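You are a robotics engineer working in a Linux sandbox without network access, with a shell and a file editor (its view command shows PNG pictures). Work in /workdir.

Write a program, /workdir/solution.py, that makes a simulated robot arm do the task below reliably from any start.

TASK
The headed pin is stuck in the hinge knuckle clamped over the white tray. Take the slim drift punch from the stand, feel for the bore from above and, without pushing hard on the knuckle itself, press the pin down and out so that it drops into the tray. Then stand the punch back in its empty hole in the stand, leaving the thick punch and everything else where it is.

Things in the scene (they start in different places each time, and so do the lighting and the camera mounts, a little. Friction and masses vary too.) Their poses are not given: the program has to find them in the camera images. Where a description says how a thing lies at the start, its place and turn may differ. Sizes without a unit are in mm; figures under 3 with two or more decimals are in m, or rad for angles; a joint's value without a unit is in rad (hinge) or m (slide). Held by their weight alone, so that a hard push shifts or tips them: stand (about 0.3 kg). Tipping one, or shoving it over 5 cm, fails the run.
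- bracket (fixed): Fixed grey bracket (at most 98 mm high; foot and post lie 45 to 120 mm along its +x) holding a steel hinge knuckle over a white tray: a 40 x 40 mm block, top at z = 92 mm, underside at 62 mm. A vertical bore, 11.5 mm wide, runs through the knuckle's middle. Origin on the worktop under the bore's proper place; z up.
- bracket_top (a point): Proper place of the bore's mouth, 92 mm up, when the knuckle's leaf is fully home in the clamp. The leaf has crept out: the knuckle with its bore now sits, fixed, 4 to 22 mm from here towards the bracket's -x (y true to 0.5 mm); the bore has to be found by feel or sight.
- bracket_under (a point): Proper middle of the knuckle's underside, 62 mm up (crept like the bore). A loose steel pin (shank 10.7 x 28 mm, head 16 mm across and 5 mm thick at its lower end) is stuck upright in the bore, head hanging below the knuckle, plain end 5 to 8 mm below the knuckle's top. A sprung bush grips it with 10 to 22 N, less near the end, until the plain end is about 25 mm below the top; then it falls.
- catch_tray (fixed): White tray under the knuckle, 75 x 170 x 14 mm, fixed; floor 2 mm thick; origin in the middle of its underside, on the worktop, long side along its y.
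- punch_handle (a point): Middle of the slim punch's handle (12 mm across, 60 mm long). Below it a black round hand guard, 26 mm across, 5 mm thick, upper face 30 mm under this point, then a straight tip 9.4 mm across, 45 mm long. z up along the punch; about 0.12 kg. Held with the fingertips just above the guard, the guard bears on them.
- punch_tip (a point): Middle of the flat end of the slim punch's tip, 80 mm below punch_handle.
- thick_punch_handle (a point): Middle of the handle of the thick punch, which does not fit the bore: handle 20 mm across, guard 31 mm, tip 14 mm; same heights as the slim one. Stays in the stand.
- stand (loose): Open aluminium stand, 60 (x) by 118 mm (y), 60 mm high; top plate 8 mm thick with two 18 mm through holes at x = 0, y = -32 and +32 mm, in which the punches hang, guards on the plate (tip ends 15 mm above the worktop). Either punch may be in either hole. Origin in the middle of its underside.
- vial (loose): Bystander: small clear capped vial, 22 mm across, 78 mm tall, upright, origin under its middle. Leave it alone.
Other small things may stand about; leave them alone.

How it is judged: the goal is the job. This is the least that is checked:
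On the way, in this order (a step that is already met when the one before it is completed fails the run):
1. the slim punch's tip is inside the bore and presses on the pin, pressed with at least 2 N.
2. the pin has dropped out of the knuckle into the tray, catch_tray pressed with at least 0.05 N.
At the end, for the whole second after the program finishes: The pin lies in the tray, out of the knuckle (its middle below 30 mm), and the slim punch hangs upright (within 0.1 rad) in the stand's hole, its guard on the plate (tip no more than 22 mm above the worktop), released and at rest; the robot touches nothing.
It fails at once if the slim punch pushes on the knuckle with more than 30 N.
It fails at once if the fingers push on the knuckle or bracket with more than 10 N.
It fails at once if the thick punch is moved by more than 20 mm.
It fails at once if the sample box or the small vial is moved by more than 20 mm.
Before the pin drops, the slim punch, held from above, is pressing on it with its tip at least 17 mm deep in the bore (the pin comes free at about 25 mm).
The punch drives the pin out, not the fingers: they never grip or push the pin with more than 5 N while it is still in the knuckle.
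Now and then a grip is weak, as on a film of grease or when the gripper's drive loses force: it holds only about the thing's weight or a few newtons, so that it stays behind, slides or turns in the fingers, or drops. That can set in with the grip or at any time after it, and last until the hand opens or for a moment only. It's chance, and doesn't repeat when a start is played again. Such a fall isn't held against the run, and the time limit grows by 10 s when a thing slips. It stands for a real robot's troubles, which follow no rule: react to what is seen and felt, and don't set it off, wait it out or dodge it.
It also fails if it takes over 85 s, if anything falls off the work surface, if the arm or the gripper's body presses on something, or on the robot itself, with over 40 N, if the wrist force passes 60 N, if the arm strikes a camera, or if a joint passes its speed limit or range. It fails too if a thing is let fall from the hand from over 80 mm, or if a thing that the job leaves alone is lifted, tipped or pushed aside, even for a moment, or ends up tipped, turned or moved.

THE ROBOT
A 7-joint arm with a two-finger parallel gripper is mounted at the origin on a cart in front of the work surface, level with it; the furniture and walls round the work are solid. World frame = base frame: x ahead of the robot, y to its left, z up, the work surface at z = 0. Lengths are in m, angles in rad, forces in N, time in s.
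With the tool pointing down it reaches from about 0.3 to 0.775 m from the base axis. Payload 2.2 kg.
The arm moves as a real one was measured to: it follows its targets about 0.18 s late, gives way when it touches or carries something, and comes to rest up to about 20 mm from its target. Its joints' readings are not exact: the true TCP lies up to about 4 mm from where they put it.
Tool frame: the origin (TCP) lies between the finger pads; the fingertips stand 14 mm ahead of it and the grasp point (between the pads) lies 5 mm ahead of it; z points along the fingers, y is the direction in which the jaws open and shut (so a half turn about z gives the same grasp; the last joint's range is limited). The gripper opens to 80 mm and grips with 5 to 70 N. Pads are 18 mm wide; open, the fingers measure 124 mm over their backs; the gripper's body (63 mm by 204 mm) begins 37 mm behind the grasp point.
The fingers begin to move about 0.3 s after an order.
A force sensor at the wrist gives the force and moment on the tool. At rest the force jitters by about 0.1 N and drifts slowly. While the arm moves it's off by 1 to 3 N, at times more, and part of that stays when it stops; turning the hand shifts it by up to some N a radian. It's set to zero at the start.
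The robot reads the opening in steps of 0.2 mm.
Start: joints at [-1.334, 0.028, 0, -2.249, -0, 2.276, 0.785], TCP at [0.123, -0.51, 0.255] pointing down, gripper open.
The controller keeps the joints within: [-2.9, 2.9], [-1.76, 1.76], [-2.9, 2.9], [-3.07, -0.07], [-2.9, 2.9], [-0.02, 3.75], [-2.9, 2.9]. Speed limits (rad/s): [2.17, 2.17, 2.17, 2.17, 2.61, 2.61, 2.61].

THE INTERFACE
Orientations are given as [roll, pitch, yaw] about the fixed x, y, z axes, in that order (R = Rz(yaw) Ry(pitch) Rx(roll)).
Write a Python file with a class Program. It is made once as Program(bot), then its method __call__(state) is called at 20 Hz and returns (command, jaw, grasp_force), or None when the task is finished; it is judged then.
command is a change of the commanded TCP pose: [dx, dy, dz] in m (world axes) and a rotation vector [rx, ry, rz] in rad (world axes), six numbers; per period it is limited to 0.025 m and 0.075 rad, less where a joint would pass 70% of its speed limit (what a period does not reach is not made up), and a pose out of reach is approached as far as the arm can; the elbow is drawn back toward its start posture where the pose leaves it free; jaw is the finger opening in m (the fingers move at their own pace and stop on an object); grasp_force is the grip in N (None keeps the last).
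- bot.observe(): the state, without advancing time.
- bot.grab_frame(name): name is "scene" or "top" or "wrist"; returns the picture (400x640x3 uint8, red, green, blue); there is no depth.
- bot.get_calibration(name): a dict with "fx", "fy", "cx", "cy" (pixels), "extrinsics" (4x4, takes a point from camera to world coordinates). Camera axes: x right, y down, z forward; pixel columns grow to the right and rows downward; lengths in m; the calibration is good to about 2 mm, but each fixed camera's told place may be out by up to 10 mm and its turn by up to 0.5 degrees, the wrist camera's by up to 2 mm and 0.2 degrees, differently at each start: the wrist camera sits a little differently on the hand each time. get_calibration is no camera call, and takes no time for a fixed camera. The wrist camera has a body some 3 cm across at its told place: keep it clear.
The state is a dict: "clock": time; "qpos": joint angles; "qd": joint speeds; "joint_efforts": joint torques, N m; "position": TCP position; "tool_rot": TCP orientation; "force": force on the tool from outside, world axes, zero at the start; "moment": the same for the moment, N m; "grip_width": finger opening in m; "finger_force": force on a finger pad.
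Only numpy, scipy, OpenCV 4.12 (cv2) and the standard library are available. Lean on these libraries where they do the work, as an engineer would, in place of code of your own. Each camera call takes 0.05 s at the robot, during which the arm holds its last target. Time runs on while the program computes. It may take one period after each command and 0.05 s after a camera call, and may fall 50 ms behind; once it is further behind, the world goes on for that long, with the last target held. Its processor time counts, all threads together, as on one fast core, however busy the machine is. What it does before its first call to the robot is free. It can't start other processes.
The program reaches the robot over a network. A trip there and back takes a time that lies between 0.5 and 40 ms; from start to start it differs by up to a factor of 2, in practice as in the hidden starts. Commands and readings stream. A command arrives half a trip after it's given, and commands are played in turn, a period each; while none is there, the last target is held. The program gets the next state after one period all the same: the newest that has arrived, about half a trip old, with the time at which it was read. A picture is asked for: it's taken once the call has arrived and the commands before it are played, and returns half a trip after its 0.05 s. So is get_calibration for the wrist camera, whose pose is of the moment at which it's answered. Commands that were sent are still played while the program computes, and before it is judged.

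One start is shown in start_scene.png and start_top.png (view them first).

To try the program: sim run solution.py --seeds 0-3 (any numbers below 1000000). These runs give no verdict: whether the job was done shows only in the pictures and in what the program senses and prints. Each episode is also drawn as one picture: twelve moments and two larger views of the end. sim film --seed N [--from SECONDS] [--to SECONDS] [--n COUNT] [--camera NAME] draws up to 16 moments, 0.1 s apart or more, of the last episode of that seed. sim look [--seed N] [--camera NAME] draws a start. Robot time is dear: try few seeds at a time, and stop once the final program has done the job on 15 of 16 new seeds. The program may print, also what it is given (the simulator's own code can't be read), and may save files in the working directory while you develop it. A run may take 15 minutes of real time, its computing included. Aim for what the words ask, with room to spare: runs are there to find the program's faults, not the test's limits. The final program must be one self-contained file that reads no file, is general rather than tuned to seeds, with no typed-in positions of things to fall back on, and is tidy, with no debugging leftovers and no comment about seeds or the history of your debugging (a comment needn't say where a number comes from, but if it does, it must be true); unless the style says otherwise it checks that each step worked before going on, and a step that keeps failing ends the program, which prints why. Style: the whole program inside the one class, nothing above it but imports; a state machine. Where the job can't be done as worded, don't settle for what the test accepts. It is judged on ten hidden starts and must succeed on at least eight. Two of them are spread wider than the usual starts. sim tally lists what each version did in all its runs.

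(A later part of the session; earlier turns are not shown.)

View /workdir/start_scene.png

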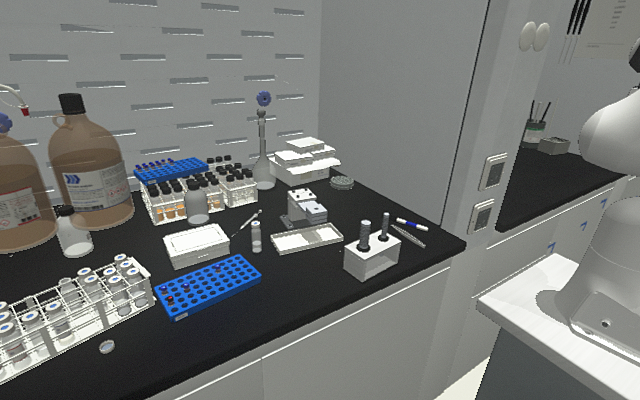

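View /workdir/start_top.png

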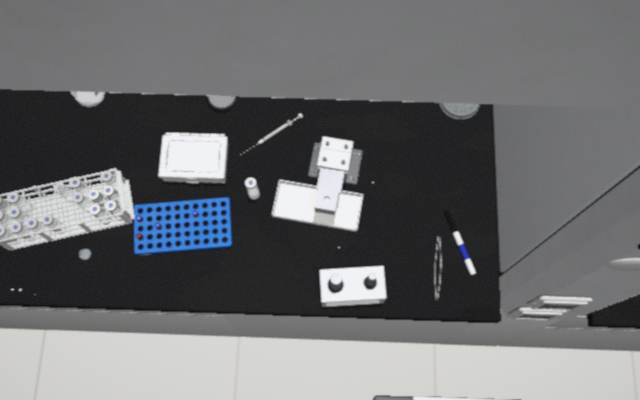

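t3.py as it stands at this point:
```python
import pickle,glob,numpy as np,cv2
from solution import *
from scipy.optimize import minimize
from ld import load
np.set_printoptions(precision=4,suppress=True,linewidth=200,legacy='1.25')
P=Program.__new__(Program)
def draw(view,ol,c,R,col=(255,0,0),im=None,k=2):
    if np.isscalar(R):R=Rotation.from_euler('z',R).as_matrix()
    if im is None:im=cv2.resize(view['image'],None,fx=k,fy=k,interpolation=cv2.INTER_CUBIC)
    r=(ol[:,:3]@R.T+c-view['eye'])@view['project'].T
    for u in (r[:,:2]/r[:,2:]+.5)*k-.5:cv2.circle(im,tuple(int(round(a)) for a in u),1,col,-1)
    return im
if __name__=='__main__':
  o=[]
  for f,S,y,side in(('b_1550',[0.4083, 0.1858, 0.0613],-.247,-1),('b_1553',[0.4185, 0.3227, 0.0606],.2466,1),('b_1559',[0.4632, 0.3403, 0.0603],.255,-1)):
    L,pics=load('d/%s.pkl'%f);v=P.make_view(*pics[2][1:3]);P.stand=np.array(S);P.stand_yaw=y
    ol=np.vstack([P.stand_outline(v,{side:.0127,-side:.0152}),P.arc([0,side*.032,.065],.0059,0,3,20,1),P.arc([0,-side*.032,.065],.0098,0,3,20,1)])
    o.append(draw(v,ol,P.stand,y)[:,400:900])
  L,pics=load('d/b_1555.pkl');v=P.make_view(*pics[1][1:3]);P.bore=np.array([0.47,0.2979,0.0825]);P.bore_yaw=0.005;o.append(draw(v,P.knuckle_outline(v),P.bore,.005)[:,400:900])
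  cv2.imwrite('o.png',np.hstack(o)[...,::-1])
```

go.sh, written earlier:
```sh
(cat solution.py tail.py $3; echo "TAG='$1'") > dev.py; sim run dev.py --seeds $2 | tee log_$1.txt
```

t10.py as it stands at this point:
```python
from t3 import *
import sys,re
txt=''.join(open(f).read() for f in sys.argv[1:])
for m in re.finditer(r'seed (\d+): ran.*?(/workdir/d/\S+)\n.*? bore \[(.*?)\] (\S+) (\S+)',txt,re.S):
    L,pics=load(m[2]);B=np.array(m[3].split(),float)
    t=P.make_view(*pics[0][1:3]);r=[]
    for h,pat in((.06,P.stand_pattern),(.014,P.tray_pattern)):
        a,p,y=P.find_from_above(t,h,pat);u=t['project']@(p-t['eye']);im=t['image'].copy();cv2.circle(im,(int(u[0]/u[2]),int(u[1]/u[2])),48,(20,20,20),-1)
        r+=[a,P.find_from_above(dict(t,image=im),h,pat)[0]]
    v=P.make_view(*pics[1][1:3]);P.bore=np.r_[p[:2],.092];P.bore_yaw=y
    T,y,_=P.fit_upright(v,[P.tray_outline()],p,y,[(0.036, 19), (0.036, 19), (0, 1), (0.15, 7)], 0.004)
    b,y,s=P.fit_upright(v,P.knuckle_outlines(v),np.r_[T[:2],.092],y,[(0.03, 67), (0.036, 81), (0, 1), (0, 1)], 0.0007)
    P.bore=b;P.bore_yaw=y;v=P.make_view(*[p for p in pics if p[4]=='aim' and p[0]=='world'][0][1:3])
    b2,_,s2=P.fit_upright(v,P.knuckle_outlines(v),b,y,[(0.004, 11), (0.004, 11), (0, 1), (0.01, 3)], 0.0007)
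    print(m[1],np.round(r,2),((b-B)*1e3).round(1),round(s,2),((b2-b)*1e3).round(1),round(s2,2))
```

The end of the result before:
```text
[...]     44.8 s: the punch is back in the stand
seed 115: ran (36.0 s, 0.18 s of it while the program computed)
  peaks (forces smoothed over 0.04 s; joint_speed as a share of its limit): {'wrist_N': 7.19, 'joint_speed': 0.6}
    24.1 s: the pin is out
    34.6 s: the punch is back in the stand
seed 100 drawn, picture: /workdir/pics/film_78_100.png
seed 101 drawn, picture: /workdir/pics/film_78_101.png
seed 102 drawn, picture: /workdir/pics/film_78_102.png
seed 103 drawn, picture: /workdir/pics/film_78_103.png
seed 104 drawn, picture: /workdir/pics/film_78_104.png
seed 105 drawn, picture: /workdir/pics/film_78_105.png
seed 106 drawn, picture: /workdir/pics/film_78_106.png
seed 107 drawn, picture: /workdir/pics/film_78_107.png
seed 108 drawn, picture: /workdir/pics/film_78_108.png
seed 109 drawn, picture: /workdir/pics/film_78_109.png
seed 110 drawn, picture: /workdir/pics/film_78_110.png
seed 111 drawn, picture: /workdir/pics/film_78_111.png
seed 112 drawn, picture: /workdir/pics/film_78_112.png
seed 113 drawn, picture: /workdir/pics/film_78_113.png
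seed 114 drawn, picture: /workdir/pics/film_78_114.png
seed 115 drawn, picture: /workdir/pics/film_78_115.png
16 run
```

```bash
cd /workdir; python3 - <<'E'
import cv2,numpy as np,re,subprocess
txt=open('log_final.txt').read();o=[]
for s,t in re.findall(r'seed (\d+): ran.*?([\d.]+) s: the pin is out',txt,re.S):
    im=cv2.imread('pics/film_78_%s.png'%s);w=im[675:,:600][40:400,140:460];top=im[675:,600:][80:340,180:500]
    p=subprocess.run(['sim','film','--seed',s,'--from',str(float(t)+.8),'--to',str(float(t)+.9),'--n','1','--camera','wrist'],capture_output=True,text=True).stdout.split()[-1]
    a=cv2.imread(p);a=a[:340,120:500] 
    c=np.vstack([cv2.resize(a,(240,215)),cv2.resize(top,(240,195)),cv2.resize(w,(240,270))]);cv2.putText(c,s,(3,18),0,.6,(0,255,255),2);o.append(c)
cv2.imwrite('o.png',np.vstack([np.hstack(o[:8]),np.hstack(o[8:])]))
E
sim tally
```

View /workdir/o.png

```text
version 1, probe0.py: 12 runs, on seeds 0-11; peak wrist force 0 N, highest fall 0 mm, largest shift of a thing to be left alone 0 mm
version 2, probe1.py: 2 runs, on seeds 0-1; peak wrist force 1 N, highest fall 0 mm, largest shift of a thing to be left alone 0 mm
version 3, dev.py: 2 runs, on seeds 0-1; peak wrist force 6 N, highest fall 18 mm, largest shift of a thing to be left alone 0 mm
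version 4, dev.py: 4 runs, on seeds 1-4; peak wrist force 10 N, highest fall 23 mm, largest shift of a thing to be left alone 0 mm
version 5, dev.py: 8 runs, on seeds 2-9; peak wrist force 11 N, highest fall 23 mm, largest shift of a thing to be left alone 1 mm
version 6, dev.py: 8 runs, on seeds 10-17; peak wrist force 10 N, highest fall 24 mm, largest shift of a thing to be left alone 0 mm
version 7, dev.py: 5 runs, on seeds 18-22; peak wrist force 8 N, highest fall 41 mm, largest shift of a thing to be left alone 0 mm
version 8, dev.py: 5 runs, on seeds 18-22; peak wrist force 9 N, highest fall 32 mm, largest shift of a thing to be left alone 1 mm
version 9, dev.py: 16 runs, on seeds 30-45; peak wrist force 9 N, highest fall 23 mm, largest shift of a thing to be left alone 0 mm
version 10, solution.py as it stands: 16 runs, on seeds 100-115; peak wrist force 10 N, highest fall 24 mm, largest shift of a thing to be left alone 1 mm
```

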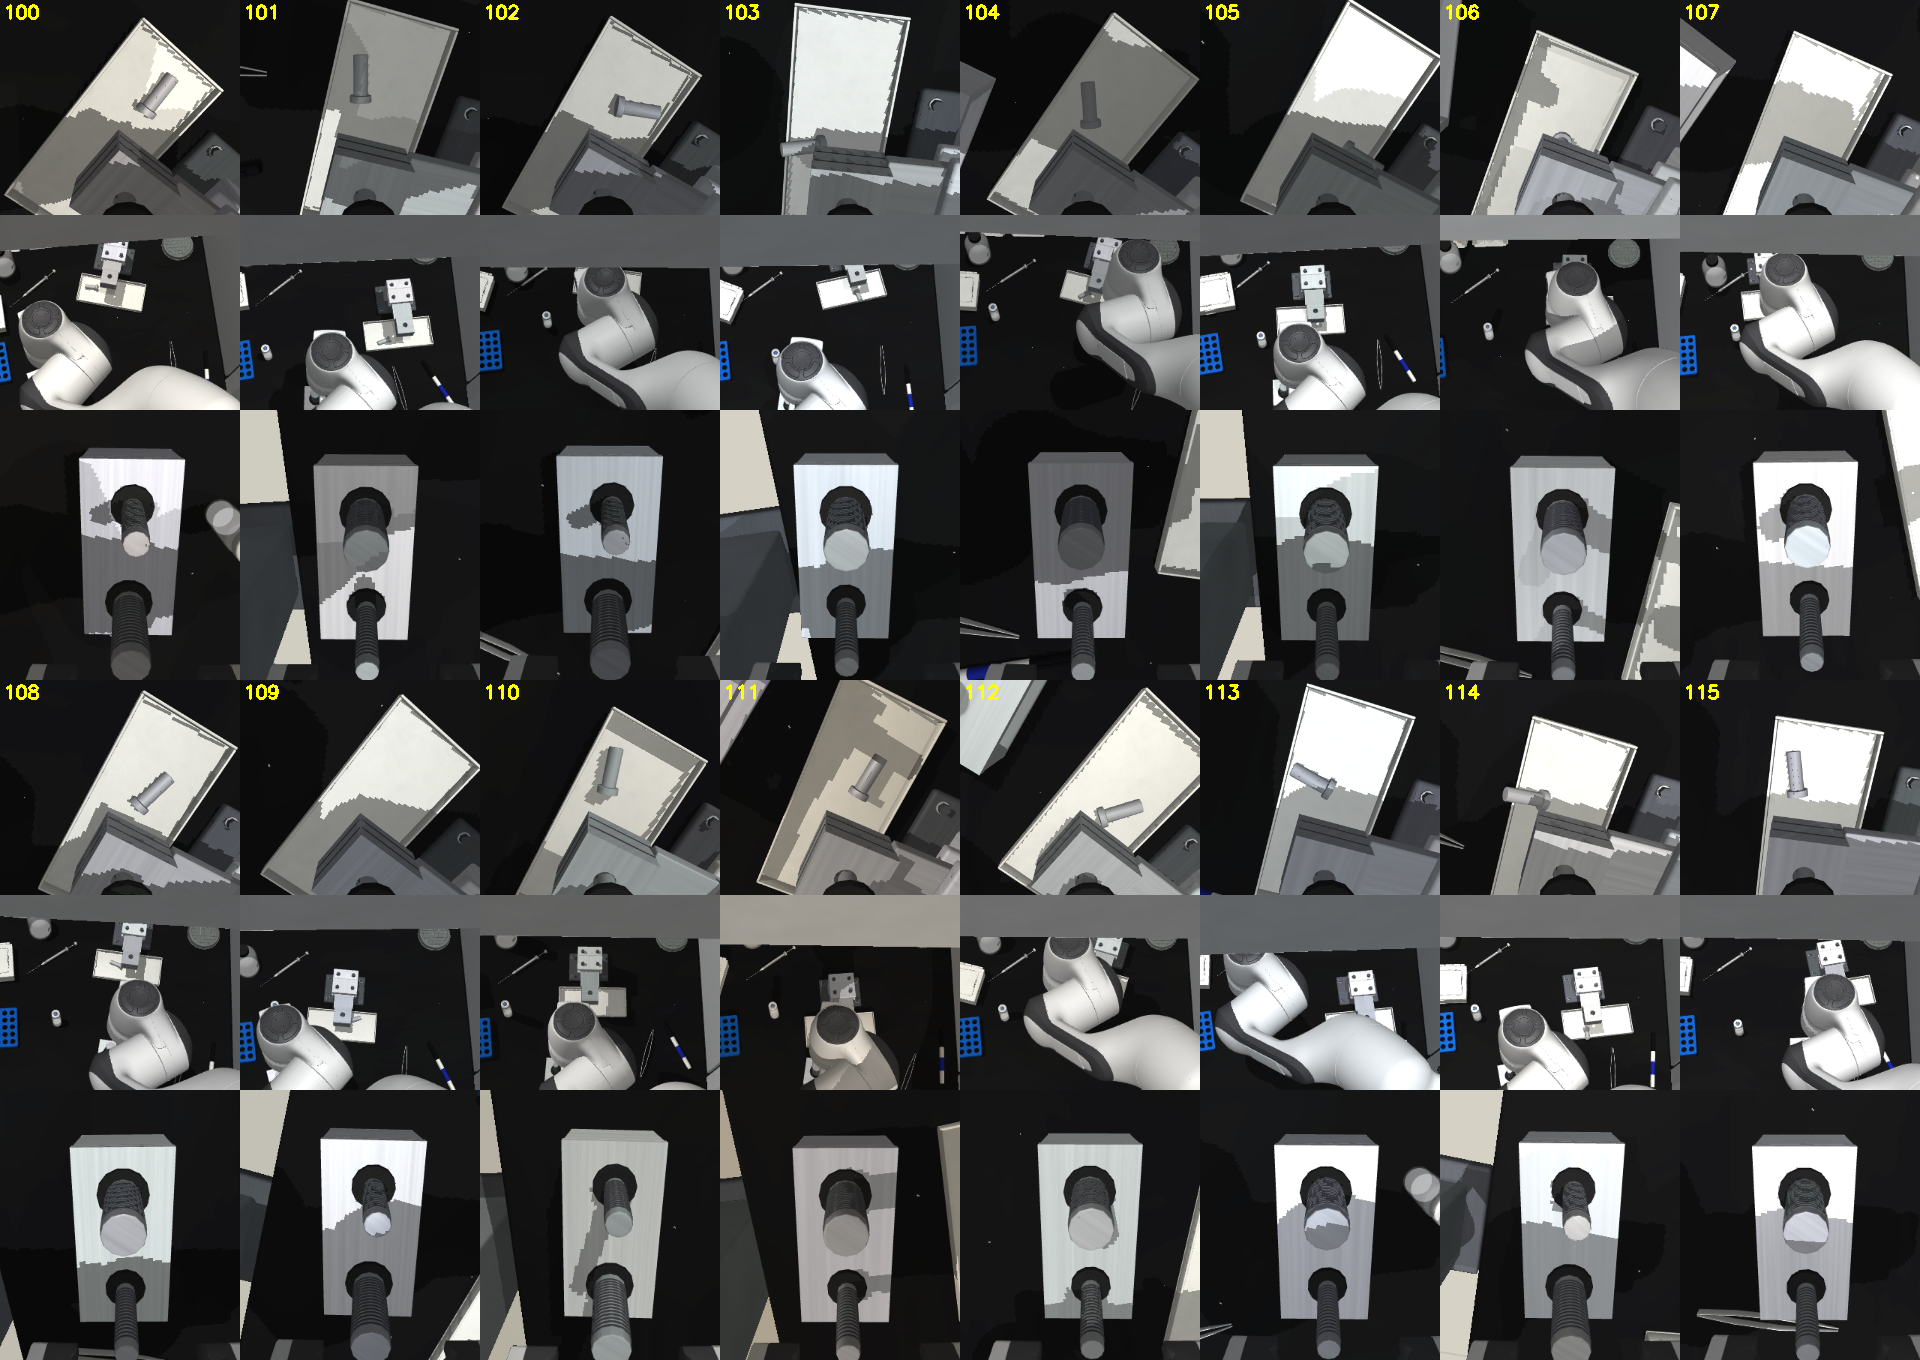

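```bash
cd /workdir; cat > t14.py <<'E'
from t3 import *
import sys,re
txt=''.join(open(f).read() for f in sys.argv[1:]);o=[]
for blk in txt.split('seed ')[1:]:
    m=re.match(r'(\d+): ran.*?(/workdir/d/\S+)\n.*? bore \[(.*?)\] (\S+) (\S+) \[(.*?)\]',blk,re.S)
    if not m:continue
    L,pics=load(m[2]);B=np.array(m[3].split(),float);y=float(m[4]);R=Rotation.from_euler('z',y).as_matrix()
    k,im,c,st,stage,hold=[p for p in pics if p[4]=='press'][-1]
    T=np.eye(4);T[:3,:3]=Rotation.from_euler('xyz',st['tool_rot']).as_matrix();T[:3,3]=st['position'];v=P.make_view(im,dict(c,extrinsics=T@c['extrinsics']))
    s=.0006;H=v['project']@np.column_stack([R[:,0]*s,-R[:,1]*s,np.r_[B[:2],.008]+R@[-.06,.105,0]-v['eye']]);a=cv2.warpPerspective(im,H,(190,290),flags=cv2.INTER_LINEAR|cv2.WARP_INVERSE_MAP)
    Q=[l for l in L if l[5]=='press'];top=[l for l in L if l[5]=='feel_bore'][-12][2][2];W=[l for l in Q if .017<top-l[2][2]<.026] or Q[-12:]
    F=R.T@np.mean([l[3] for l in W],0);vz=max(np.diff([-l[2][2] for l in Q]))*20;e=R.T@np.mean([l[1]-l[2] for l in W],0)*1e3
    cv2.arrowedLine(a,(100,175),(int(100+20*F[0]),int(175-20*F[1])),(255,0,0),2);cv2.putText(a,'%s F%.1f %.1f'%(m[1],F[0],F[1]),(2,14),0,.45,(255,255,0));cv2.putText(a,'e%.1f %.1f v%.0f'%(e[0],e[1],vz*1e3),(2,284),0,.45,(255,255,0));o.append(a)
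while len(o)%8:o.append(o[0]*0)
cv2.imwrite('o.png',np.vstack([np.hstack(o[i:i+8]) for i in range(0,len(o),8)])[...,::-1])
E
python3 t14.py log_c.txt log_d.txt log_g.txt log_f.txt
```

View /workdir/o.png

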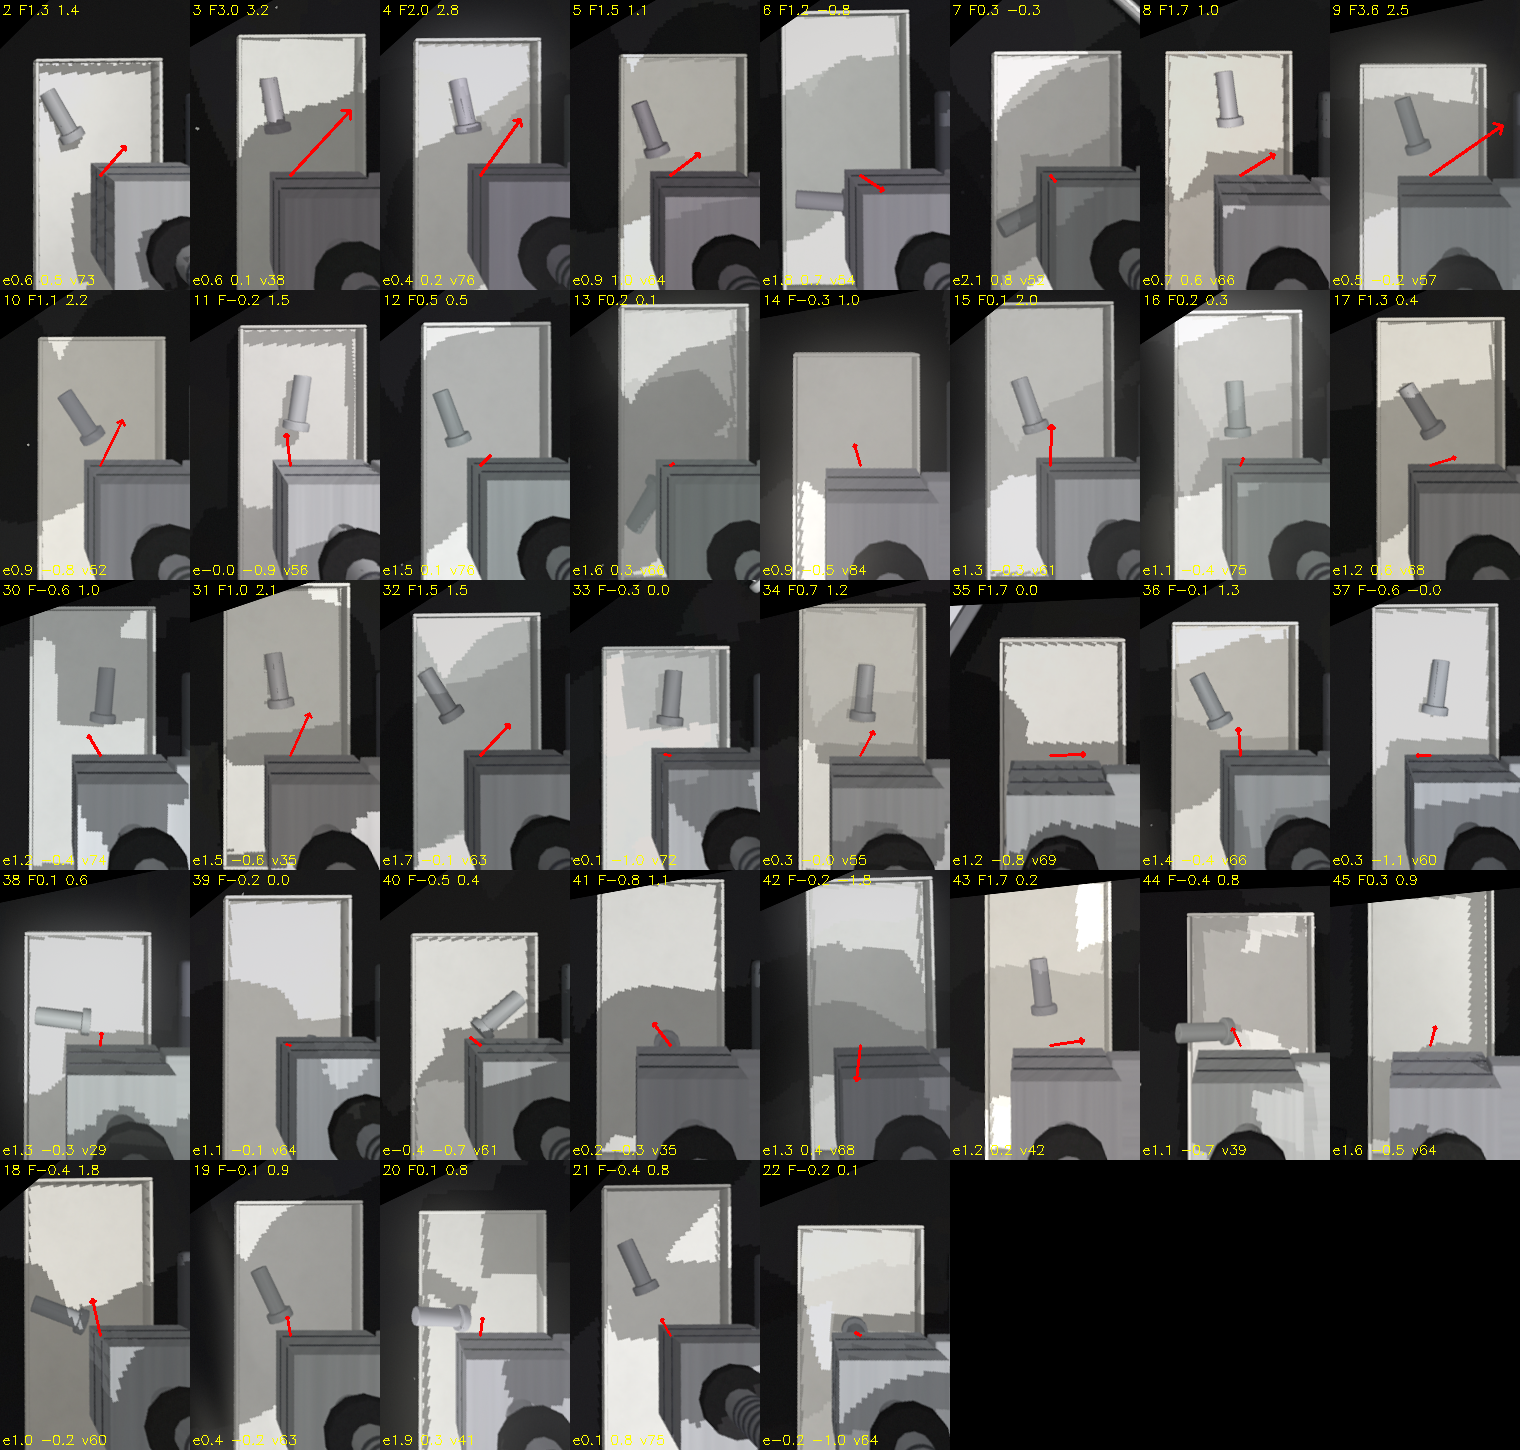

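```bash
cd /workdir && cp solution.py backup_v10.py && cat solution.py
```

```bash
cd /workdir && cat t14.py; cat ed.py; cat go.sh; cat tail.py; sim tally
```

```text
from collections import Counter, deque

import cv2
import numpy as np
from scipy.interpolate import BPoly
from scipy.spatial.transform import Rotation


class Program:
    """Presses the stuck pin out of the hinge knuckle with the slim punch, then puts the punch back.

    Each state is a generator that yields once per control period and returns the next state.
    States only set a goal for the steered point (the TCP, or the tip of the held punch);
    servo() turns that goal into commands for the soft, sticky arm.
    """

    DT = 0.05
    TRIES = 6
    UP = np.array([0.0, 0.0, 1.0])

    PLATE_Z = 0.060
    KNUCKLE_Z = 0.092
    TRAY_Z = 0.014
    HOLE_Y = 0.032
    TIP_LENGTH = 0.045
    PUNCH_LENGTH = 0.110
    PALM = 0.032            # the gripper's body begins this far behind the TCP
    PIN_CLEAR = 0.030       # with the tip this deep and unloaded, the pin has left the knuckle
    GRIP = 60.0
    WRIST_ROW_SHIFT = 9.0   # measured: the wrist camera shows things about this many pixels lower than told

    # The hand passes the hood's side wall on this circle round the base, then enters the hood.
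    TUCK_RADIUS, TUCK_HEIGHT, TUCK_ARC = 0.16, 0.40, (-1.1, 0.9)
    ENTRY = np.array([0.36, 0.30, 0.25])

    # Arm model: modified DH parameters, controller stiffness and joint friction.
    DH_A = (0, 0, 0, 0.0825, -0.0825, 0, 0.088)
    DH_D = (0.333, 0, 0.316, 0, 0.384, 0, 0)
    DH_ALPHA = np.array([0, -1, 1, 1, -1, 1, 1]) * np.pi / 2
    JOINT_STIFFNESS = np.diag([40.0, 30, 50, 25, 35, 25, 10])
    TOOL_STIFFNESS = np.diag([390.0, 390, 390, 15, 15, 15])
    JOINT_FRICTION = np.array([0.39, 0.86, 1.0, 1.03, 1.4, 0.65, 0.88])

    def __init__(self, bot):
        self.bot = bot
        self.read(bot.observe())
        hand = np.eye(4)
        hand[:3, :3], hand[:3, 3] = self.rot.as_matrix(), self.tcp
        self.hand_camera = self.calibration("wrist")
        self.hand_camera["extrinsics"] = np.linalg.inv(hand) @ self.hand_camera["extrinsics"]

        self.goal, self.goal_rot = self.tcp.copy(), self.rot
        self.sent = (self.tcp.copy(), self.rot)
        self.trail = deque([self.goal.copy()] * 8, maxlen=8)
        self.lever = np.zeros(3)        # the steered point, in the tool frame
        self.bias = np.zeros(6)
        self.feeling = False            # height follows the contact force
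        self.force_zero = np.zeros(3)
        self.load = 0.0
        self.jaw = 0.04

        self.stand = self.stand_yaw = self.side = None
        self.tray = self.bore = self.bore_yaw = None
        self.seat = self.seat_yaw = None    # where the punch's guard rests before it is taken
        self.length = None                  # from the TCP to the tip, with the palm on the handle
        self.hold = None                    # the punch's pose in the hand, see place_in_hand
        self.sight = None                   # the line of sight on which the bore was measured
        self.hand_views = deque(maxlen=2)
        self.pin_felt = self.pin_out = False
        self.failures = Counter()
        self.gave_up = False
        self.enter("survey")

    # ------------------------------------------------------------ state machine

    def __call__(self, state):
        self.read(state)
        if self.hold is not None:
            self.watch_grip()
        while self.stage != "end":
            try:
                next(self.steps)
                return self.servo(), self.jaw, self.GRIP
            except StopIteration as finished:
                self.enter(finished.value)
        return None

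    def watch_grip(self):
        """Breaks off the running state when the grip fails."""
        if self.state["grip_width"] < 0.005:
            self.enter(self.retry("recover", "the punch slipped out of the fingers"))
        elif self.grip_weak() and self.over_support():
            backed_by_palm = self.stage in ("regrip", "press") or (self.stage == "put_back" and self.in_stand())
            if not backed_by_palm:
                self.enter(self.retry("regrip", "the grip gave way"))

    def enter(self, stage):
        self.stage = stage
        self.steps = None if stage == "end" else getattr(self, stage)()

    def say(self, text):
        print(f"{self.state['clock']:.1f} s: {text}")

    def retry(self, stage, reason):
        """The state to go on with after a failed check; the same failure too often ends the job."""
        self.failures[reason] += 1
        if self.failures[reason] < self.TRIES:
            self.say(f"{reason}; trying again")
            return stage
        self.say(f"giving up: {reason}")
        can_put_back = self.hold is not None and stage != "recover" and not self.gave_up
        self.gave_up = True
        return "withdraw" if can_put_back else "end"

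    # ------------------------------------------------------------ states

    def survey(self):
        """Finds the stand and the tray roughly in the top camera."""
        yield
        view = self.picture("top")
        stand_score, self.stand, self.stand_yaw = self.find_from_above(view, self.PLATE_Z, self.stand_pattern)
        tray_score, self.tray, self.bore_yaw = self.find_from_above(view, self.TRAY_Z, self.tray_pattern)
        if stand_score < 0.3 or tray_score < 0.5:
            return self.retry("survey", "the stand or the tray is not seen from above")
        self.bore = np.r_[self.tray[:2], self.KNUCKLE_Z]
        return "swing_in"

    def swing_in(self):
        """Tucks the hand in and swings it past the hood's side wall."""
        def tucked(angle):
            return np.array([self.TUCK_RADIUS * np.cos(angle), self.TUCK_RADIUS * np.sin(angle), self.TUCK_HEIGHT])

        first, last = self.TUCK_ARC
        yield from self.move(tucked(first), self.down(first), 0.25)
        for share in self.ease(1.8):
            angle = first + share * (last - first)
            self.goal, self.goal_rot = tucked(angle), self.down(angle)
            yield
        yield from self.move(self.ENTRY, self.down(np.pi / 2), 0.25)
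        return "find_bore"

    def find_bore(self):
        """Finds the tray, and over it the knuckle and its bore, in the wrist camera."""
        reason = "the knuckle is not seen"
        aside = ((0, 0), (-0.03, 0.02), (0.03, 0), (0, 0.04))[self.failures[reason] % 4]
        yield from self.move(self.bore + [*aside, 0.09], self.down(np.pi / 2))
        yield from self.settle(0.01)
        view = self.picture("wrist")
        tray, yaw, _ = self.fit_upright(view, [self.tray_outline()], self.tray, self.bore_yaw,
                                        [(0.036, 19), (0.036, 19), (0, 1), (0.15, 7)], 0.004)
        bore, yaw, score = self.fit_upright(view, self.knuckle_outlines(view), np.r_[tray[:2], self.KNUCKLE_Z], yaw,
                                            [(0.03, 67), (0.036, 81), (0, 1), (0, 1)], 0.0007)
        if score < 0.35:
            return self.retry("find_bore", reason)
        self.tray, self.bore, self.bore_yaw = tray, bore, yaw
        return "find_punch"

    def find_punch(self):
        """Finds the stand in the wrist camera and tells the slim punch from the thick one."""
        yield from self.look_at_stand()
        view = self.picture("wrist")
        stand, yaw, _ = self.fit_upright(view, [self.stand_outline(view, {-1: 0.014, 1: 0.014})], self.stand,
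                                         self.stand_yaw, [(0.039, 27), (0.039, 27), (0, 1), (0.2, 9)], 0.003)
        fits = {side: self.fit_upright(view, [self.stand_outline(view, {side: 0.0127, -side: 0.0152})], stand, yaw,
                                       [(0.002, 5), (0.002, 5), (0.006, 5), (0.02, 3)], 0.0012) for side in (-1, 1)}
        side = self.side or max(fits, key=lambda s: fits[s][2])
        if fits[side][2] < 0.35 or (self.side is None and fits[side][2] < fits[-side][2] + 0.05):
            return self.retry("find_punch", "the punches are not seen in the stand")
        self.stand, self.stand_yaw, self.side = *fits[side][:2], side
        seat = self.find_guard(view, self.hole)
        if seat is None:
            return self.retry("find_punch", "the slim punch is not seen in its hole")
        self.seat, self.seat_yaw = seat, self.stand_yaw + np.pi / 2
        return "take"

    def take(self):
        """Lowers the palm onto the handle's end, so that it backs the punch up, and grips."""
        height = self.PUNCH_LENGTH - self.TIP_LENGTH - self.PALM
        yield from self.move(self.seat + 0.095 * self.UP, self.down(self.seat_yaw))
        yield from self.settle(0.005)
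        yield from self.move(self.seat + (height + 0.008) * self.UP, speed=0.09)
        yield from self.settle(0.0015)
        yield from self.tare()
        touched = yield from self.touch(self.seat[2] + height - 0.008)
        self.length = self.tcp[2] - self.seat[2] + self.TIP_LENGTH
        self.relax()
        if touched and (yield from self.grip()):
            return "withdraw"
        yield from self.let_go()
        return self.retry(self.find_stage(), "the punch was not gripped")

    def withdraw(self):
        """Draws the punch out of the hole it is in, and looks whether it comes along."""
        axis = self.hole[:2] if self.in_stand() else self.goal[:2].copy()
        for height in self.mouth[2] + np.array([-0.025, 0.008]):
            if self.point[2] < height:
                yield from self.move(np.r_[axis, height], speed=0.07)
                yield from self.wait(0.25)
            if self.slipped():
                return self.retry("regrip", "the grip gave way")
        return "put_back" if self.pin_out or self.gave_up else "carry"

    def carry(self):
        """Takes the punch over the knuckle, leaving the stand sideways, away from the thick punch."""
        yield from self.move(self.landing + 0.03 * self.UP, self.punch_down(self.press_yaw),
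                             via=[self.beside_stand, self.landing + 0.055 * self.UP])
        yield from self.wait(0.2)
        return self.retry("regrip", "the grip gave way") if self.slipped() else "aim"

    def aim(self):
        """Hovers beside the bore and measures punch and bore in one picture."""
        yield from self.move(self.landing + 0.009 * self.UP, self.punch_down(self.press_yaw), 0.08)
        yield from self.settle(0.002)
        view = self.picture("wrist")
        if self.slipped(view):
            return self.retry("regrip", "the grip gave way")
        if self.sight_tip():
            return self.retry("aim", "the punch is askew in the fingers")
        bore, _, score = self.fit_upright(view, self.knuckle_outlines(view), self.bore, self.bore_yaw,
                                          [(0.004, 11), (0.004, 11), (0, 1), (0.01, 3)], 0.0007)
        if score > 0.22:
            self.bore = bore
        self.sight = (view["eye"] - self.bore) / (view["eye"] - self.bore)[2]
        self.goal[:2] = self.landing[:2]
        yield from self.tare()
        return "feel_bore"

    def feel_bore(self):
        """Rests the tip lightly on the knuckle and slides it to and fro until it drops into the bore."""
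        touched = yield from self.touch(self.KNUCKLE_Z - 0.013)
        if not touched or self.point[2] > self.KNUCKLE_Z + 0.008:
            self.relax()
            return self.retry("aim", "the knuckle's top was not felt")
        self.bore = self.bore + (self.point[2] - self.bore[2]) * self.sight
        for number, aside in enumerate((0, 0.0014, -0.0014, 0.0028, -0.0028)):
            end = 0.005 * (-1) ** number
            for reach in (-end, end) if number else (end,):
                if (yield from self.slide(self.bore + reach * self.along + aside * self.across)):
                    return "press"
            if self.slipped():
                return self.retry("regrip", "the grip gave way")
        self.relax()
        yield from self.move(self.goal + 0.009 * self.UP)
        return self.retry("aim", "the tip did not drop into the bore")

    def press(self):
        """Drives the pin out. The goal backs off as the tip advances, or the soft arm would lunge."""
        top = self.bore[2]
        for _ in range(4):
            self.feeling, last = True, self.point[2]
            while self.force[2] < 28 and self.point[2] - self.goal[2] < 0.07:
                advance, last = last - self.point[2], self.point[2]
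                if top - last + 3 * advance > self.PIN_CLEAR:
                    break
                self.pin_felt |= self.force[2] > 5
                self.goal[2] += 2 * max(advance, 0) - 0.04 * self.DT
                yield
            self.goal[2] = max(top - self.PIN_CLEAR - 0.004, self.point[2] - 0.012)
            yield from self.wait(0.5)
            self.slipped()
            self.relax()
            if self.pin_felt and top - self.point[2] > self.PIN_CLEAR - 0.001 and self.force[2] < 3:
                self.pin_out = True
                self.failures.clear()
                self.say("the pin is out")
                return "withdraw"
        yield from self.move(np.r_[self.goal[:2], top + 0.009], speed=0.06)
        return self.retry("aim", "the pin did not come out")

    def put_back(self):
        """Takes the punch to its hole, from the side, and lowers it until the guard sits on the plate."""
        yaw = self.stand_yaw + np.pi / 2
        if not self.in_stand():
            yield from self.move(self.hole + 0.03 * self.UP, self.punch_down(yaw),
                                 via=[self.bore + 0.055 * self.UP, self.beside_stand])
            yield from self.wait(0.2)
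            self.slipped()
        hover = min(self.goal[2], self.hole[2] + 0.008)
        yield from self.move(np.r_[self.hole[:2], hover], self.punch_down(yaw), 0.08)
        yield from self.settle(0.004)
        view = self.picture("wrist")
        moved = self.slipped(view)
        if self.point[2] > self.hole[2] - 0.004 and (moved or self.sight_tip()):
            return self.retry("put_back", "the punch is askew in the fingers")
        stand, _, score = self.fit_upright(view, [self.stand_outline(view, {-self.side: 0.0152})], self.stand,
                                           self.stand_yaw, [(0.006, 13), (0.006, 13), (0, 1), (0.02, 3)], 0.001)
        if score > 0.35:
            self.stand = stand
        self.goal[:2] = self.hole[:2]
        yield from self.settle(0.0015)
        yield from self.tare()
        seated = self.hole[2] - self.TIP_LENGTH
        yield from self.touch(seated - 0.01, speed=0.02)
        self.slipped()
        self.relax()
        if self.point[2] > seated + 0.012:
            yield from self.move(self.goal + 0.01 * self.UP, speed=0.08)
            return self.retry("put_back", "the punch did not go into its hole")
        yield from self.let_go()
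        return "check"

    def check(self):
        """Looks whether the punch hangs in its hole."""
        yield from self.look_at_stand()
        if self.find_guard(self.picture("wrist"), self.hole) is None:
            return self.retry("check", "the punch is not seen back in the stand")
        self.say("the punch is back in the stand")
< truncated lines 308-505 >
... 0
            if calm >= 2:
                return
            yield

    def tare(self):
        readings = []
        for _ in range(3):
            readings.append(self.state["force"])
            yield
        self.force_zero = np.mean(readings, axis=0)

    def lean(self, force, speed=0.015):
        """One period of leaning downward with the given force."""
        self.feeling = True
        self.goal[2] -= self.DT * np.clip(0.005 * (force - self.force[2]), -0.03, speed)

    def touch(self, floor, speed=0.015, force=2.5):
        """Goes down until something is felt (True) or the floor height is reached (False)."""
        heights = deque([np.inf], maxlen=4)
        while self.point[2] > floor and self.goal[2] > floor - 0.025:
            heights.append(self.point[2])
            if self.force[2] > force and heights[0] - heights[-1] < 0.0005:
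                return True
            self.lean(force + 2, speed)
            yield
        return False

    def slide(self, target):
        """Slides the tip over the knuckle toward a point: True as soon as it has dropped into the bore."""
        lingered, entry = 0, self.point
        while lingered < 6:
            drop = self.bore[2] - self.point[2]
            if drop > 0.003:
                return True
            if drop > 0.001:
                self.goal[:2] = entry[:2]
                lingered += 0.5
            else:
                entry, gap = self.point, (target - self.goal)[:2]
                distance = np.linalg.norm(gap)
                on_track = abs((self.goal - self.point) @ self.across) < 0.0006
                self.goal[:2] += gap * min(1, (0.007 if on_track else 0.003) * self.DT / max(distance, 1e-9))
                lingered += distance < 1e-5
                # Friction under the tip calls for a stronger sideways correction than in the air.
                self.bias[:3] += 3.0 * self.DT * ((self.goal - self.point) @ self.across) * self.across
            self.lean(3.0)
            yield
        return False

    def relax(self):
        """Stops leaning and holds the present height."""
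        self.feeling = False
        self.goal[2] = self.point[2]
        self.trail.extend([self.goal.copy()] * 8)

    def steer(self, lever):
        """Changes the steered point without moving the hand."""
        shift = self.goal_rot.apply(lever - self.lever)
        self.lever, self.goal = lever, self.goal + shift
        self.trail = deque((point + shift for point in self.trail), maxlen=8)

    # ------------------------------------------------------------ servo

    def read(self, state):
        self.state = state
        self.tcp = np.array(state["position"])
        self.rot = Rotation.from_euler("xyz", state["tool_rot"])

    @property
    def point(self):
        return self.tcp + self.rot.apply(self.lever)

    @property
    def force(self):
        return np.array(self.state["force"]) - self.force_zero

    def jacobian(self, point):
        frame, axes, origins = np.eye(4), [], []
        for a, d, alpha, angle in zip(self.DH_A, self.DH_D, self.DH_ALPHA, self.state["qpos"]):
            c, s, ca, sa = np.cos(angle), np.sin(angle), np.cos(alpha), np.sin(alpha)
            frame = frame @ [[c, -s, 0, a], [s * ca, c * ca, -sa, -sa * d], [s * sa, c * sa, ca, ca * d], [0, 0, 0, 1]]
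            axes.append(frame[:3, 2])
            origins.append(frame[:3, 3])
        return np.hstack([np.cross(axes, point - np.array(origins)), axes]).T

    def servo(self):
        """The command for this period: the goal plus offsets for steady error, joint friction and load."""
        velocity = (self.goal - self.trail[-1]) / self.DT
        self.trail.append(self.goal.copy())
        error = self.trail[-5] - self.point     # the arm follows about four periods late
        twist = (self.goal_rot * self.rot.inv()).as_rotvec()
        travel = np.ptp(self.trail, axis=0)
        if self.feeling:
            error[2] = travel[2] = 0
        if travel.max() < 0.012:
            self.bias[:3] += 2.0 * self.DT * np.clip(error, -0.005, 0.005)
            self.bias[3:] += 0.7 * self.DT * np.clip(twist, -0.03, 0.03)

        at_tcp, at_point = self.jacobian(self.tcp), self.jacobian(self.point)
        weights = np.array([1, 1, 1, 0.2, 0.2, 0.06])
        rows, wanted = at_point * weights[:, None], weights * np.r_[error + 0.3 * velocity, 0.1 * twist]
        turns = np.linalg.solve(rows.T @ rows + np.diag([1, 1, 10, 1, 10, 10, 10]) * 1e-4, rows.T @ wanted)
        friction = 0.6 * self.JOINT_FRICTION * np.clip(turns / 0.002, -1, 1)
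        self.load += 0.5 * (max(self.force[2], 0) * self.feeling - self.load)
        per_torque = at_tcp @ np.linalg.inv(at_tcp.T @ self.TOOL_STIFFNESS @ at_tcp + self.JOINT_STIFFNESS)
        offset = self.bias + per_torque @ friction - self.load * (per_torque @ at_point[2]) * [1, 1, 0, 1, 1, 1]

        shift = self.goal - self.goal_rot.apply(self.lever) + offset[:3] - self.sent[0]
        turn = (Rotation.from_rotvec(offset[3:]) * self.goal_rot * self.sent[1].inv()).as_rotvec()
        shift *= 0.024 / max(np.linalg.norm(shift), 0.024)
        turn *= 0.072 / max(np.linalg.norm(turn), 0.072)
        self.sent = (self.sent[0] + shift, Rotation.from_rotvec(turn) * self.sent[1])
        return np.r_[shift, turn]

    # ------------------------------------------------------------ pictures

    def picture(self, name):
        image = self.bot.grab_frame(name)
        return self.make_view(image, self.calibration(name))

    def calibration(self, name):
        camera = dict(self.bot.get_calibration(name))
        if name == "wrist":
            camera["cy"] += self.WRIST_ROW_SHIFT
        return camera

    def hand_view(self, view=None):
        """A wrist picture, new or given, with the camera placed in the tool frame."""
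        image = view["image"] if view else self.bot.grab_frame("wrist")
        self.hand_views.append(self.make_view(image, self.hand_camera))
        return self.hand_views[-1]

    @staticmethod
    def make_view(image, camera):
        pose = np.array(camera["extrinsics"])
        lens = np.array([[camera["fx"], 0, camera["cx"]], [0, camera["fy"], camera["cy"]], [0, 0, 1]])
        grey = cv2.cvtColor(image, cv2.COLOR_RGB2GRAY).astype(np.float32)
        return {"image": image, "grey": cv2.GaussianBlur(grey, (0, 0), 0.7),
                "eye": pose[:3, 3], "project": lens @ pose[:3, :3].T}

    @staticmethod
    def rectify(view, layer, corner, step, size):
        """Resamples a picture on a level plane: columns along x, rows along y."""
        plane = np.column_stack([[step, 0, 0], [0, step, 0], corner - view["eye"]])
        return cv2.warpPerspective(layer, view["project"] @ plane, size,
                                   flags=cv2.INTER_LINEAR | cv2.WARP_INVERSE_MAP)

    def find_from_above(self, view, height, pattern):
        """The best match of a white-on-black pattern on the bench: score, position, yaw."""
        step, corner = 0.004, np.array([0.2, -0.1, height])
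        white = cv2.GaussianBlur(view["image"].min(axis=2), (0, 0), 0.7).astype(np.float32)
        plan = np.clip((self.rectify(view, white, corner, step, (160, 220)) - 85) / 50, 0, 1)
        x, y = np.meshgrid(*[np.arange(-28, 29) * step] * 2)
        best = (-np.inf, None, None)
        for yaw in np.arange(-1.5, 1.6, 0.1):
            c, s = np.cos(yaw), np.sin(yaw)
            kernel = sum(weight * mask / mask.sum() for mask, weight in pattern(x * c + y * s, y * c - x * s))
            _, score, _, cell = cv2.minMaxLoc(cv2.filter2D(plan, -1, kernel.astype(np.float32)))
            if score > best[0]:
                best = (score, corner + np.r_[cell, 0] * step, yaw)
        return best

    def stand_pattern(self, x, y):
        hole = np.hypot(x, abs(y) - self.HOLE_Y)
        rim = np.maximum(abs(x) - 0.030, abs(y) - 0.059)
        return [((rim < 0) & (hole > 0.018), 1.0), (hole < 0.013, -0.6), ((rim > 0.004) & (rim < 0.022), -0.7)]

    @staticmethod
    def tray_pattern(x, y):
        rim = np.maximum(abs(x) - 0.0375, abs(y) - 0.085)
        around = (rim > 0.002) & (rim < 0.016)
        return [((rim < 0) & (abs(y) > 0.06), 1.0), (around & (x < 0) & (abs(y) < 0.08), -0.5),
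                (around & (abs(y) > 0.085), -1.0)]

    # ------------------------------------------------------------ outline fitting
    # An outline has a row per edge point: position (3), outward normal (3), weight,
    # and polarity (+1 brighter outside, -1 darker outside, 0 either).

    @staticmethod
    def line(start, end, normal, count, weight, polarity=0):
        return np.hstack([np.linspace(start, end, count), np.tile([*normal, weight / count, polarity], (count, 1))])

    @staticmethod
    def arc(centre, radius, middle, half, count, weight, polarity=0):
        angle = middle + np.linspace(-half, half, count)
        normal = np.column_stack([np.cos(angle), np.sin(angle), np.zeros(count)])
        return np.hstack([centre + radius * normal, normal, np.tile([weight / count, polarity], (count, 1))])

    @staticmethod
    def bearing(view, point):
        """The direction from a point to the camera, seen from above."""
        toward = view["eye"] - point
        return np.arctan2(toward[1], toward[0])

    def stand_outline(self, view, guard_radii):
        toward = self.bearing(view, self.stand) - self.stand_yaw
        parts = [self.arc([0, side * self.HOLE_Y, 0], radius, toward, 1.7, 20, 1.0, 1)
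                 for side, radius in guard_radii.items()]
        for s in (-1, 1):
            parts.append(self.line([s * 0.03, -0.055, 0], [s * 0.03, 0.055, 0], [s, 0, 0], 14, 1.0))
            parts.append(self.line([-0.027, s * 0.059, 0], [0.027, s * 0.059, 0], [0, s, 0], 8, 0.6))
        return np.vstack(parts)

    def tray_outline(self):
        parts = [self.line([-0.0375, -0.08, 0], [-0.0375, 0.08, 0], [-1, 0, 0], 20, 2.0, -1)]
        for s in (-1, 1):
            parts.append(self.line([0.0375, s * 0.04, 0], [0.0375, s * 0.08, 0], [1, 0, 0], 8, 0.5, -1))
            parts.append(self.line([-0.034, s * 0.085, 0], [0.034, s * 0.085, 0], [0, s, 0], 12, 1.0, -1))
        return np.vstack(parts)

    def knuckle_outlines(self, view):
        """The dark crescent of bore wall between the far rim and the pin's end, and the block's three edges."""
        away = self.bearing(view, self.bore) - self.bore_yaw + np.pi
        rim = self.arc([0, 0, 0], 0.0057, away, 1.4, 24, 1.0, 1)
        pin = self.arc([0, 0, -0.0065], 0.00535, away, 0.9, 12, 1.0, -1)
        pin[:, 3:6] *= 2    # longer normals, as the pin's depth varies
        front = self.line([-0.02, -0.018, 0], [-0.02, 0.018, 0], [-1, 0, 0], 10, 1.0)
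        sides = [self.line([-0.018, s * 0.02, 0], [0.018, s * 0.02, 0], [0, s, 0], 10, 1.0) for s in (-1, 1)]
        return [rim, pin, front, *sides]

    def punch_outline(self):
        """The slim punch seen from above and from its +x side; origin at the tip's end, z up."""
        parts = [self.arc([0, 0, 0], 0.0046, 0, 1.4, 10, 1.0),
                 self.arc([0, 0, 0.045], 0.0127, 0, 0.3, 6, 0.7, 1),
                 self.arc([0, 0, 0.050], 0.0059, 0, 1.4, 10, 1.0, -1)]
        for s in (-1, 1):
            parts.append(self.arc([0, 0, 0.045], 0.0127, s * 1.05, 0.55, 8, 0.65))
            parts.append(self.line([0, s * 0.0046, 0.001], [0, s * 0.0046, 0.018], [0, s, 0], 8, 0.6))
            parts.append(self.line([0, s * 0.0059, 0.052], [0, s * 0.0059, 0.061], [0, s, 0], 5, 0.3, -1))
        return np.vstack(parts)

    def find_guard(self, view, near):
        """The point under the slim punch's guard, if it rests on a level face near the given point."""
        toward = self.bearing(view, near)
        outline = np.vstack([self.arc([0, 0, 0], 0.0127, toward, 1.7, 24, 2.0, 1),
                             self.arc([0, 0, 0.005], 0.0059, toward, 1.4, 12, 1.0, -1)])
        seat, _, score = self.fit_upright(view, [outline], near, 0, [(0.006, 13), (0.006, 13), (0, 1), (0, 1)], 0.001)
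        return seat if score > 0.35 else None

    @staticmethod
    def place_in_hand(holds):
        """Punch poses in the tool frame, from rows of: x and y at the pads, length below the TCP, tilt."""
        turns = Rotation.from_euler("y", holds[:, 3]).as_matrix() @ np.diag([1.0, -1, -1])
        return holds[:, :3] * [1, 1, 0] - turns[:, :, 2] * holds[:, 2:3], turns

    @staticmethod
    def edge_score(view, outline, origins, turns, reach):
        """The contrast across an outline, from 0 to 1, for each of many placements of it."""
        sides = np.vstack([outline[:, :3] + s * reach * outline[:, 3:6] for s in (1, -1)]).astype(np.float32)
        rays = (view["project"] @ turns).astype(np.float32) @ sides.T
        rays += ((origins - view["eye"]) @ view["project"].T)[:, :, None]
        grey = cv2.remap(view["grey"], rays[:, 0] / rays[:, 2], rays[:, 1] / rays[:, 2],
                         cv2.INTER_LINEAR, borderMode=cv2.BORDER_REPLICATE)
        step = grey[:, :len(outline)] - grey[:, len(outline):]
        step = np.where(outline[:, 7] == 0, abs(step), step * outline[:, 7].astype(np.float32))
        return (step / (abs(step) + 8)) @ outline[:, 6] / outline[:, 6].sum()

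    def fit(self, views, outlines, guess, spans, place, reach):
        """Coarse-to-fine grid search, with (half range, count) per parameter: returns parameters and score.

        Scores are multiplied, so that every outline has to be seen in every view.
        """
        def score(trials):
            placed = place(trials)
            scores = [np.maximum(self.edge_score(view, outline, *placed, reach), 0)
                      for view in views for outline in outlines]
            return np.prod(scores, axis=0) ** (1 / len(scores))

        best = np.array(guess, float)
        offsets = [np.linspace(-span, span, count) for span, count in spans]
        pitches = np.array([2 * span / max(count - 1, 1) for span, count in spans])
        for _ in range(6):
            trials = best + np.stack(np.meshgrid(*offsets), axis=-1).reshape(-1, len(best))
            scores = np.concatenate([score(part) for part in np.array_split(trials, len(trials) // 2000 + 1)])
            best = trials[scores.argmax()]
            pitches, reach = pitches * 0.5, max(reach * 0.6, 0.0005)
            offsets = [np.arange(-2, 3) * pitch if pitch else [0.0] for pitch in pitches]
        return best, scores.max()

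    def fit_upright(self, view, outlines, position, yaw, spans, reach):
        """Fits x, y, height (along the line of sight) and yaw of an upright thing: position, yaw, score."""
        sight = view["eye"] - position
        axes = np.array([[1, 0, 0], [0, 1, 0], sight / sight[2]])

        def place(trials):
            return position + trials[:, :3] @ axes, Rotation.from_euler("z", trials[:, 3]).as_matrix()

        best, score = self.fit([view], outlines, [0, 0, 0, yaw], spans, place, reach)
        return position + best[:3] @ axes, best[3], score
```

```text
from t3 import *
import sys,re
txt=''.join(open(f).read() for f in sys.argv[1:]);o=[]
for blk in txt.split('seed ')[1:]:
    m=re.match(r'(\d+): ran.*?(/workdir/d/\S+)\n.*? bore \[(.*?)\] (\S+) (\S+) \[(.*?)\]',blk,re.S)
    if not m:continue
    L,pics=load(m[2]);B=np.array(m[3].split(),float);y=float(m[4]);R=Rotation.from_euler('z',y).as_matrix()
    k,im,c,st,stage,hold=[p for p in pics if p[4]=='press'][-1]
    T=np.eye(4);T[:3,:3]=Rotation.from_euler('xyz',st['tool_rot']).as_matrix();T[:3,3]=st['position'];v=P.make_view(im,dict(c,extrinsics=T@c['extrinsics']))
    s=.0006;H=v['project']@np.column_stack([R[:,0]*s,-R[:,1]*s,np.r_[B[:2],.008]+R@[-.06,.105,0]-v['eye']]);a=cv2.warpPerspective(im,H,(190,290),flags=cv2.INTER_LINEAR|cv2.WARP_INVERSE_MAP)
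    Q=[l for l in L if l[5]=='press'];top=[l for l in L if l[5]=='feel_bore'][-12][2][2];W=[l for l in Q if .017<top-l[2][2]<.026] or Q[-12:]
    F=R.T@np.mean([l[3] for l in W],0);vz=max(np.diff([-l[2][2] for l in Q]))*20;e=R.T@np.mean([l[1]-l[2] for l in W],0)*1e3
    cv2.arrowedLine(a,(100,175),(int(100+20*F[0]),int(175-20*F[1])),(255,0,0),2);cv2.putText(a,'%s F%.1f %.1f'%(m[1],F[0],F[1]),(2,14),0,.45,(255,255,0));cv2.putText(a,'e%.1f %.1f v%.0f'%(e[0],e[1],vz*1e3),(2,284),0,.45,(255,255,0));o.append(a)
while len(o)%8:o.append(o[0]*0)
cv2.imwrite('o.png',np.vstack([np.hstack(o[i:i+8]) for i in range(0,len(o),8)])[...,::-1])
import re
class Ed:
    def __init__(s):s.s=open('solution.py').read()
    def rep(s,a,b):
        assert s.s.count(a)==1,(s.s.count(a),a);s.s=s.s.replace(a,b)
    def fn(s,name,new):
        m=re.search(r'(    @\w+\n)?    def %s\(.*?\n(?=\n    (def |@|# ---)|\Z)'%name,s.s,re.S);assert m,name
        s.s=s.s[:m.start()]+new.strip('\n')+'\n'+s.s[m.end():] if new else s.s[:m.start()]+s.s[m.end()+1:]
    def save(s):open('solution.py','w').write(s.s);compile(s.s,'x','exec')
(cat solution.py tail.py $3; echo "TAG='$1'") > dev.py; sim run dev.py --seeds $2 | tee log_$1.txt

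import pickle,os
_Base=Program
np.set_printoptions(precision=4,suppress=True,legacy='1.25',linewidth=200)
class Program(_Base):
    def __init__(s,bot):
        s.log=[];s.pics=[];super().__init__(bot)
    def dbg(s,*a):print('  %.1f'%s.state['clock'],*a)
    def make_view(s,im,c):
        s.pics.append(('hand' if c is s.hand_camera else 'world',im,c,s.state,s.stage,s.hold));return super().make_view(im,c)
    def __call__(s,st):
        r=super().__call__(st)
        s.log.append((st,s.goal.copy(),s.point,s.force,s.bias.copy(),s.stage))
        if not hasattr(s,'fn'):s.fn='/workdir/d/%s_%d.pkl'%(TAG,os.getpid());print(s.fn);s.f=open(s.fn,'wb')
        if r is None:s.picture('top');s.picture('scene')
        if r is None or len(s.log)>10:pickle.dump((s.log,s.pics),s.f);s.f.flush();s.log=[];s.pics=[]
        return r
version 1, probe0.py: 12 runs, on seeds 0-11; peak wrist force 0 N, highest fall 0 mm, largest shift of a thing to be left alone 0 mm
version 2, probe1.py: 2 runs, on seeds 0-1; peak wrist force 1 N, highest fall 0 mm, largest shift of a thing to be left alone 0 mm
version 3, dev.py: 2 runs, on seeds 0-1; peak wrist force 6 N, highest fall 18 mm, largest shift of a thing to be left alone 0 mm
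version 4, dev.py: 4 runs, on seeds 1-4; peak wrist force 10 N, highest fall 23 mm, largest shift of a thing to be left alone 0 mm
version 5, dev.py: 8 runs, on seeds 2-9; peak wrist force 11 N, highest fall 23 mm, largest shift of a thing to be left alone 1 mm
version 6, dev.py: 8 runs, on seeds 10-17; peak wrist force 10 N, highest fall 24 mm, largest shift of a thing to be left alone 0 mm
version 7, dev.py: 5 runs, on seeds 18-22; peak wrist force 8 N, highest fall 41 mm, largest shift of a thing to be left alone 0 mm
version 8, dev.py: 5 runs, on seeds 18-22; peak wrist force 9 N, highest fall 32 mm, largest shift of a thing to be left alone 1 mm
version 9, dev.py: 16 runs, on seeds 30-45; peak wrist force 9 N, highest fall 23 mm, largest shift of a thing to be left alone 0 mm
version 10, solution.py as it stands: 16 runs, on seeds 100-115; peak wrist force 10 N, highest fall 24 mm, largest shift of a thing to be left alone 1 mm
```

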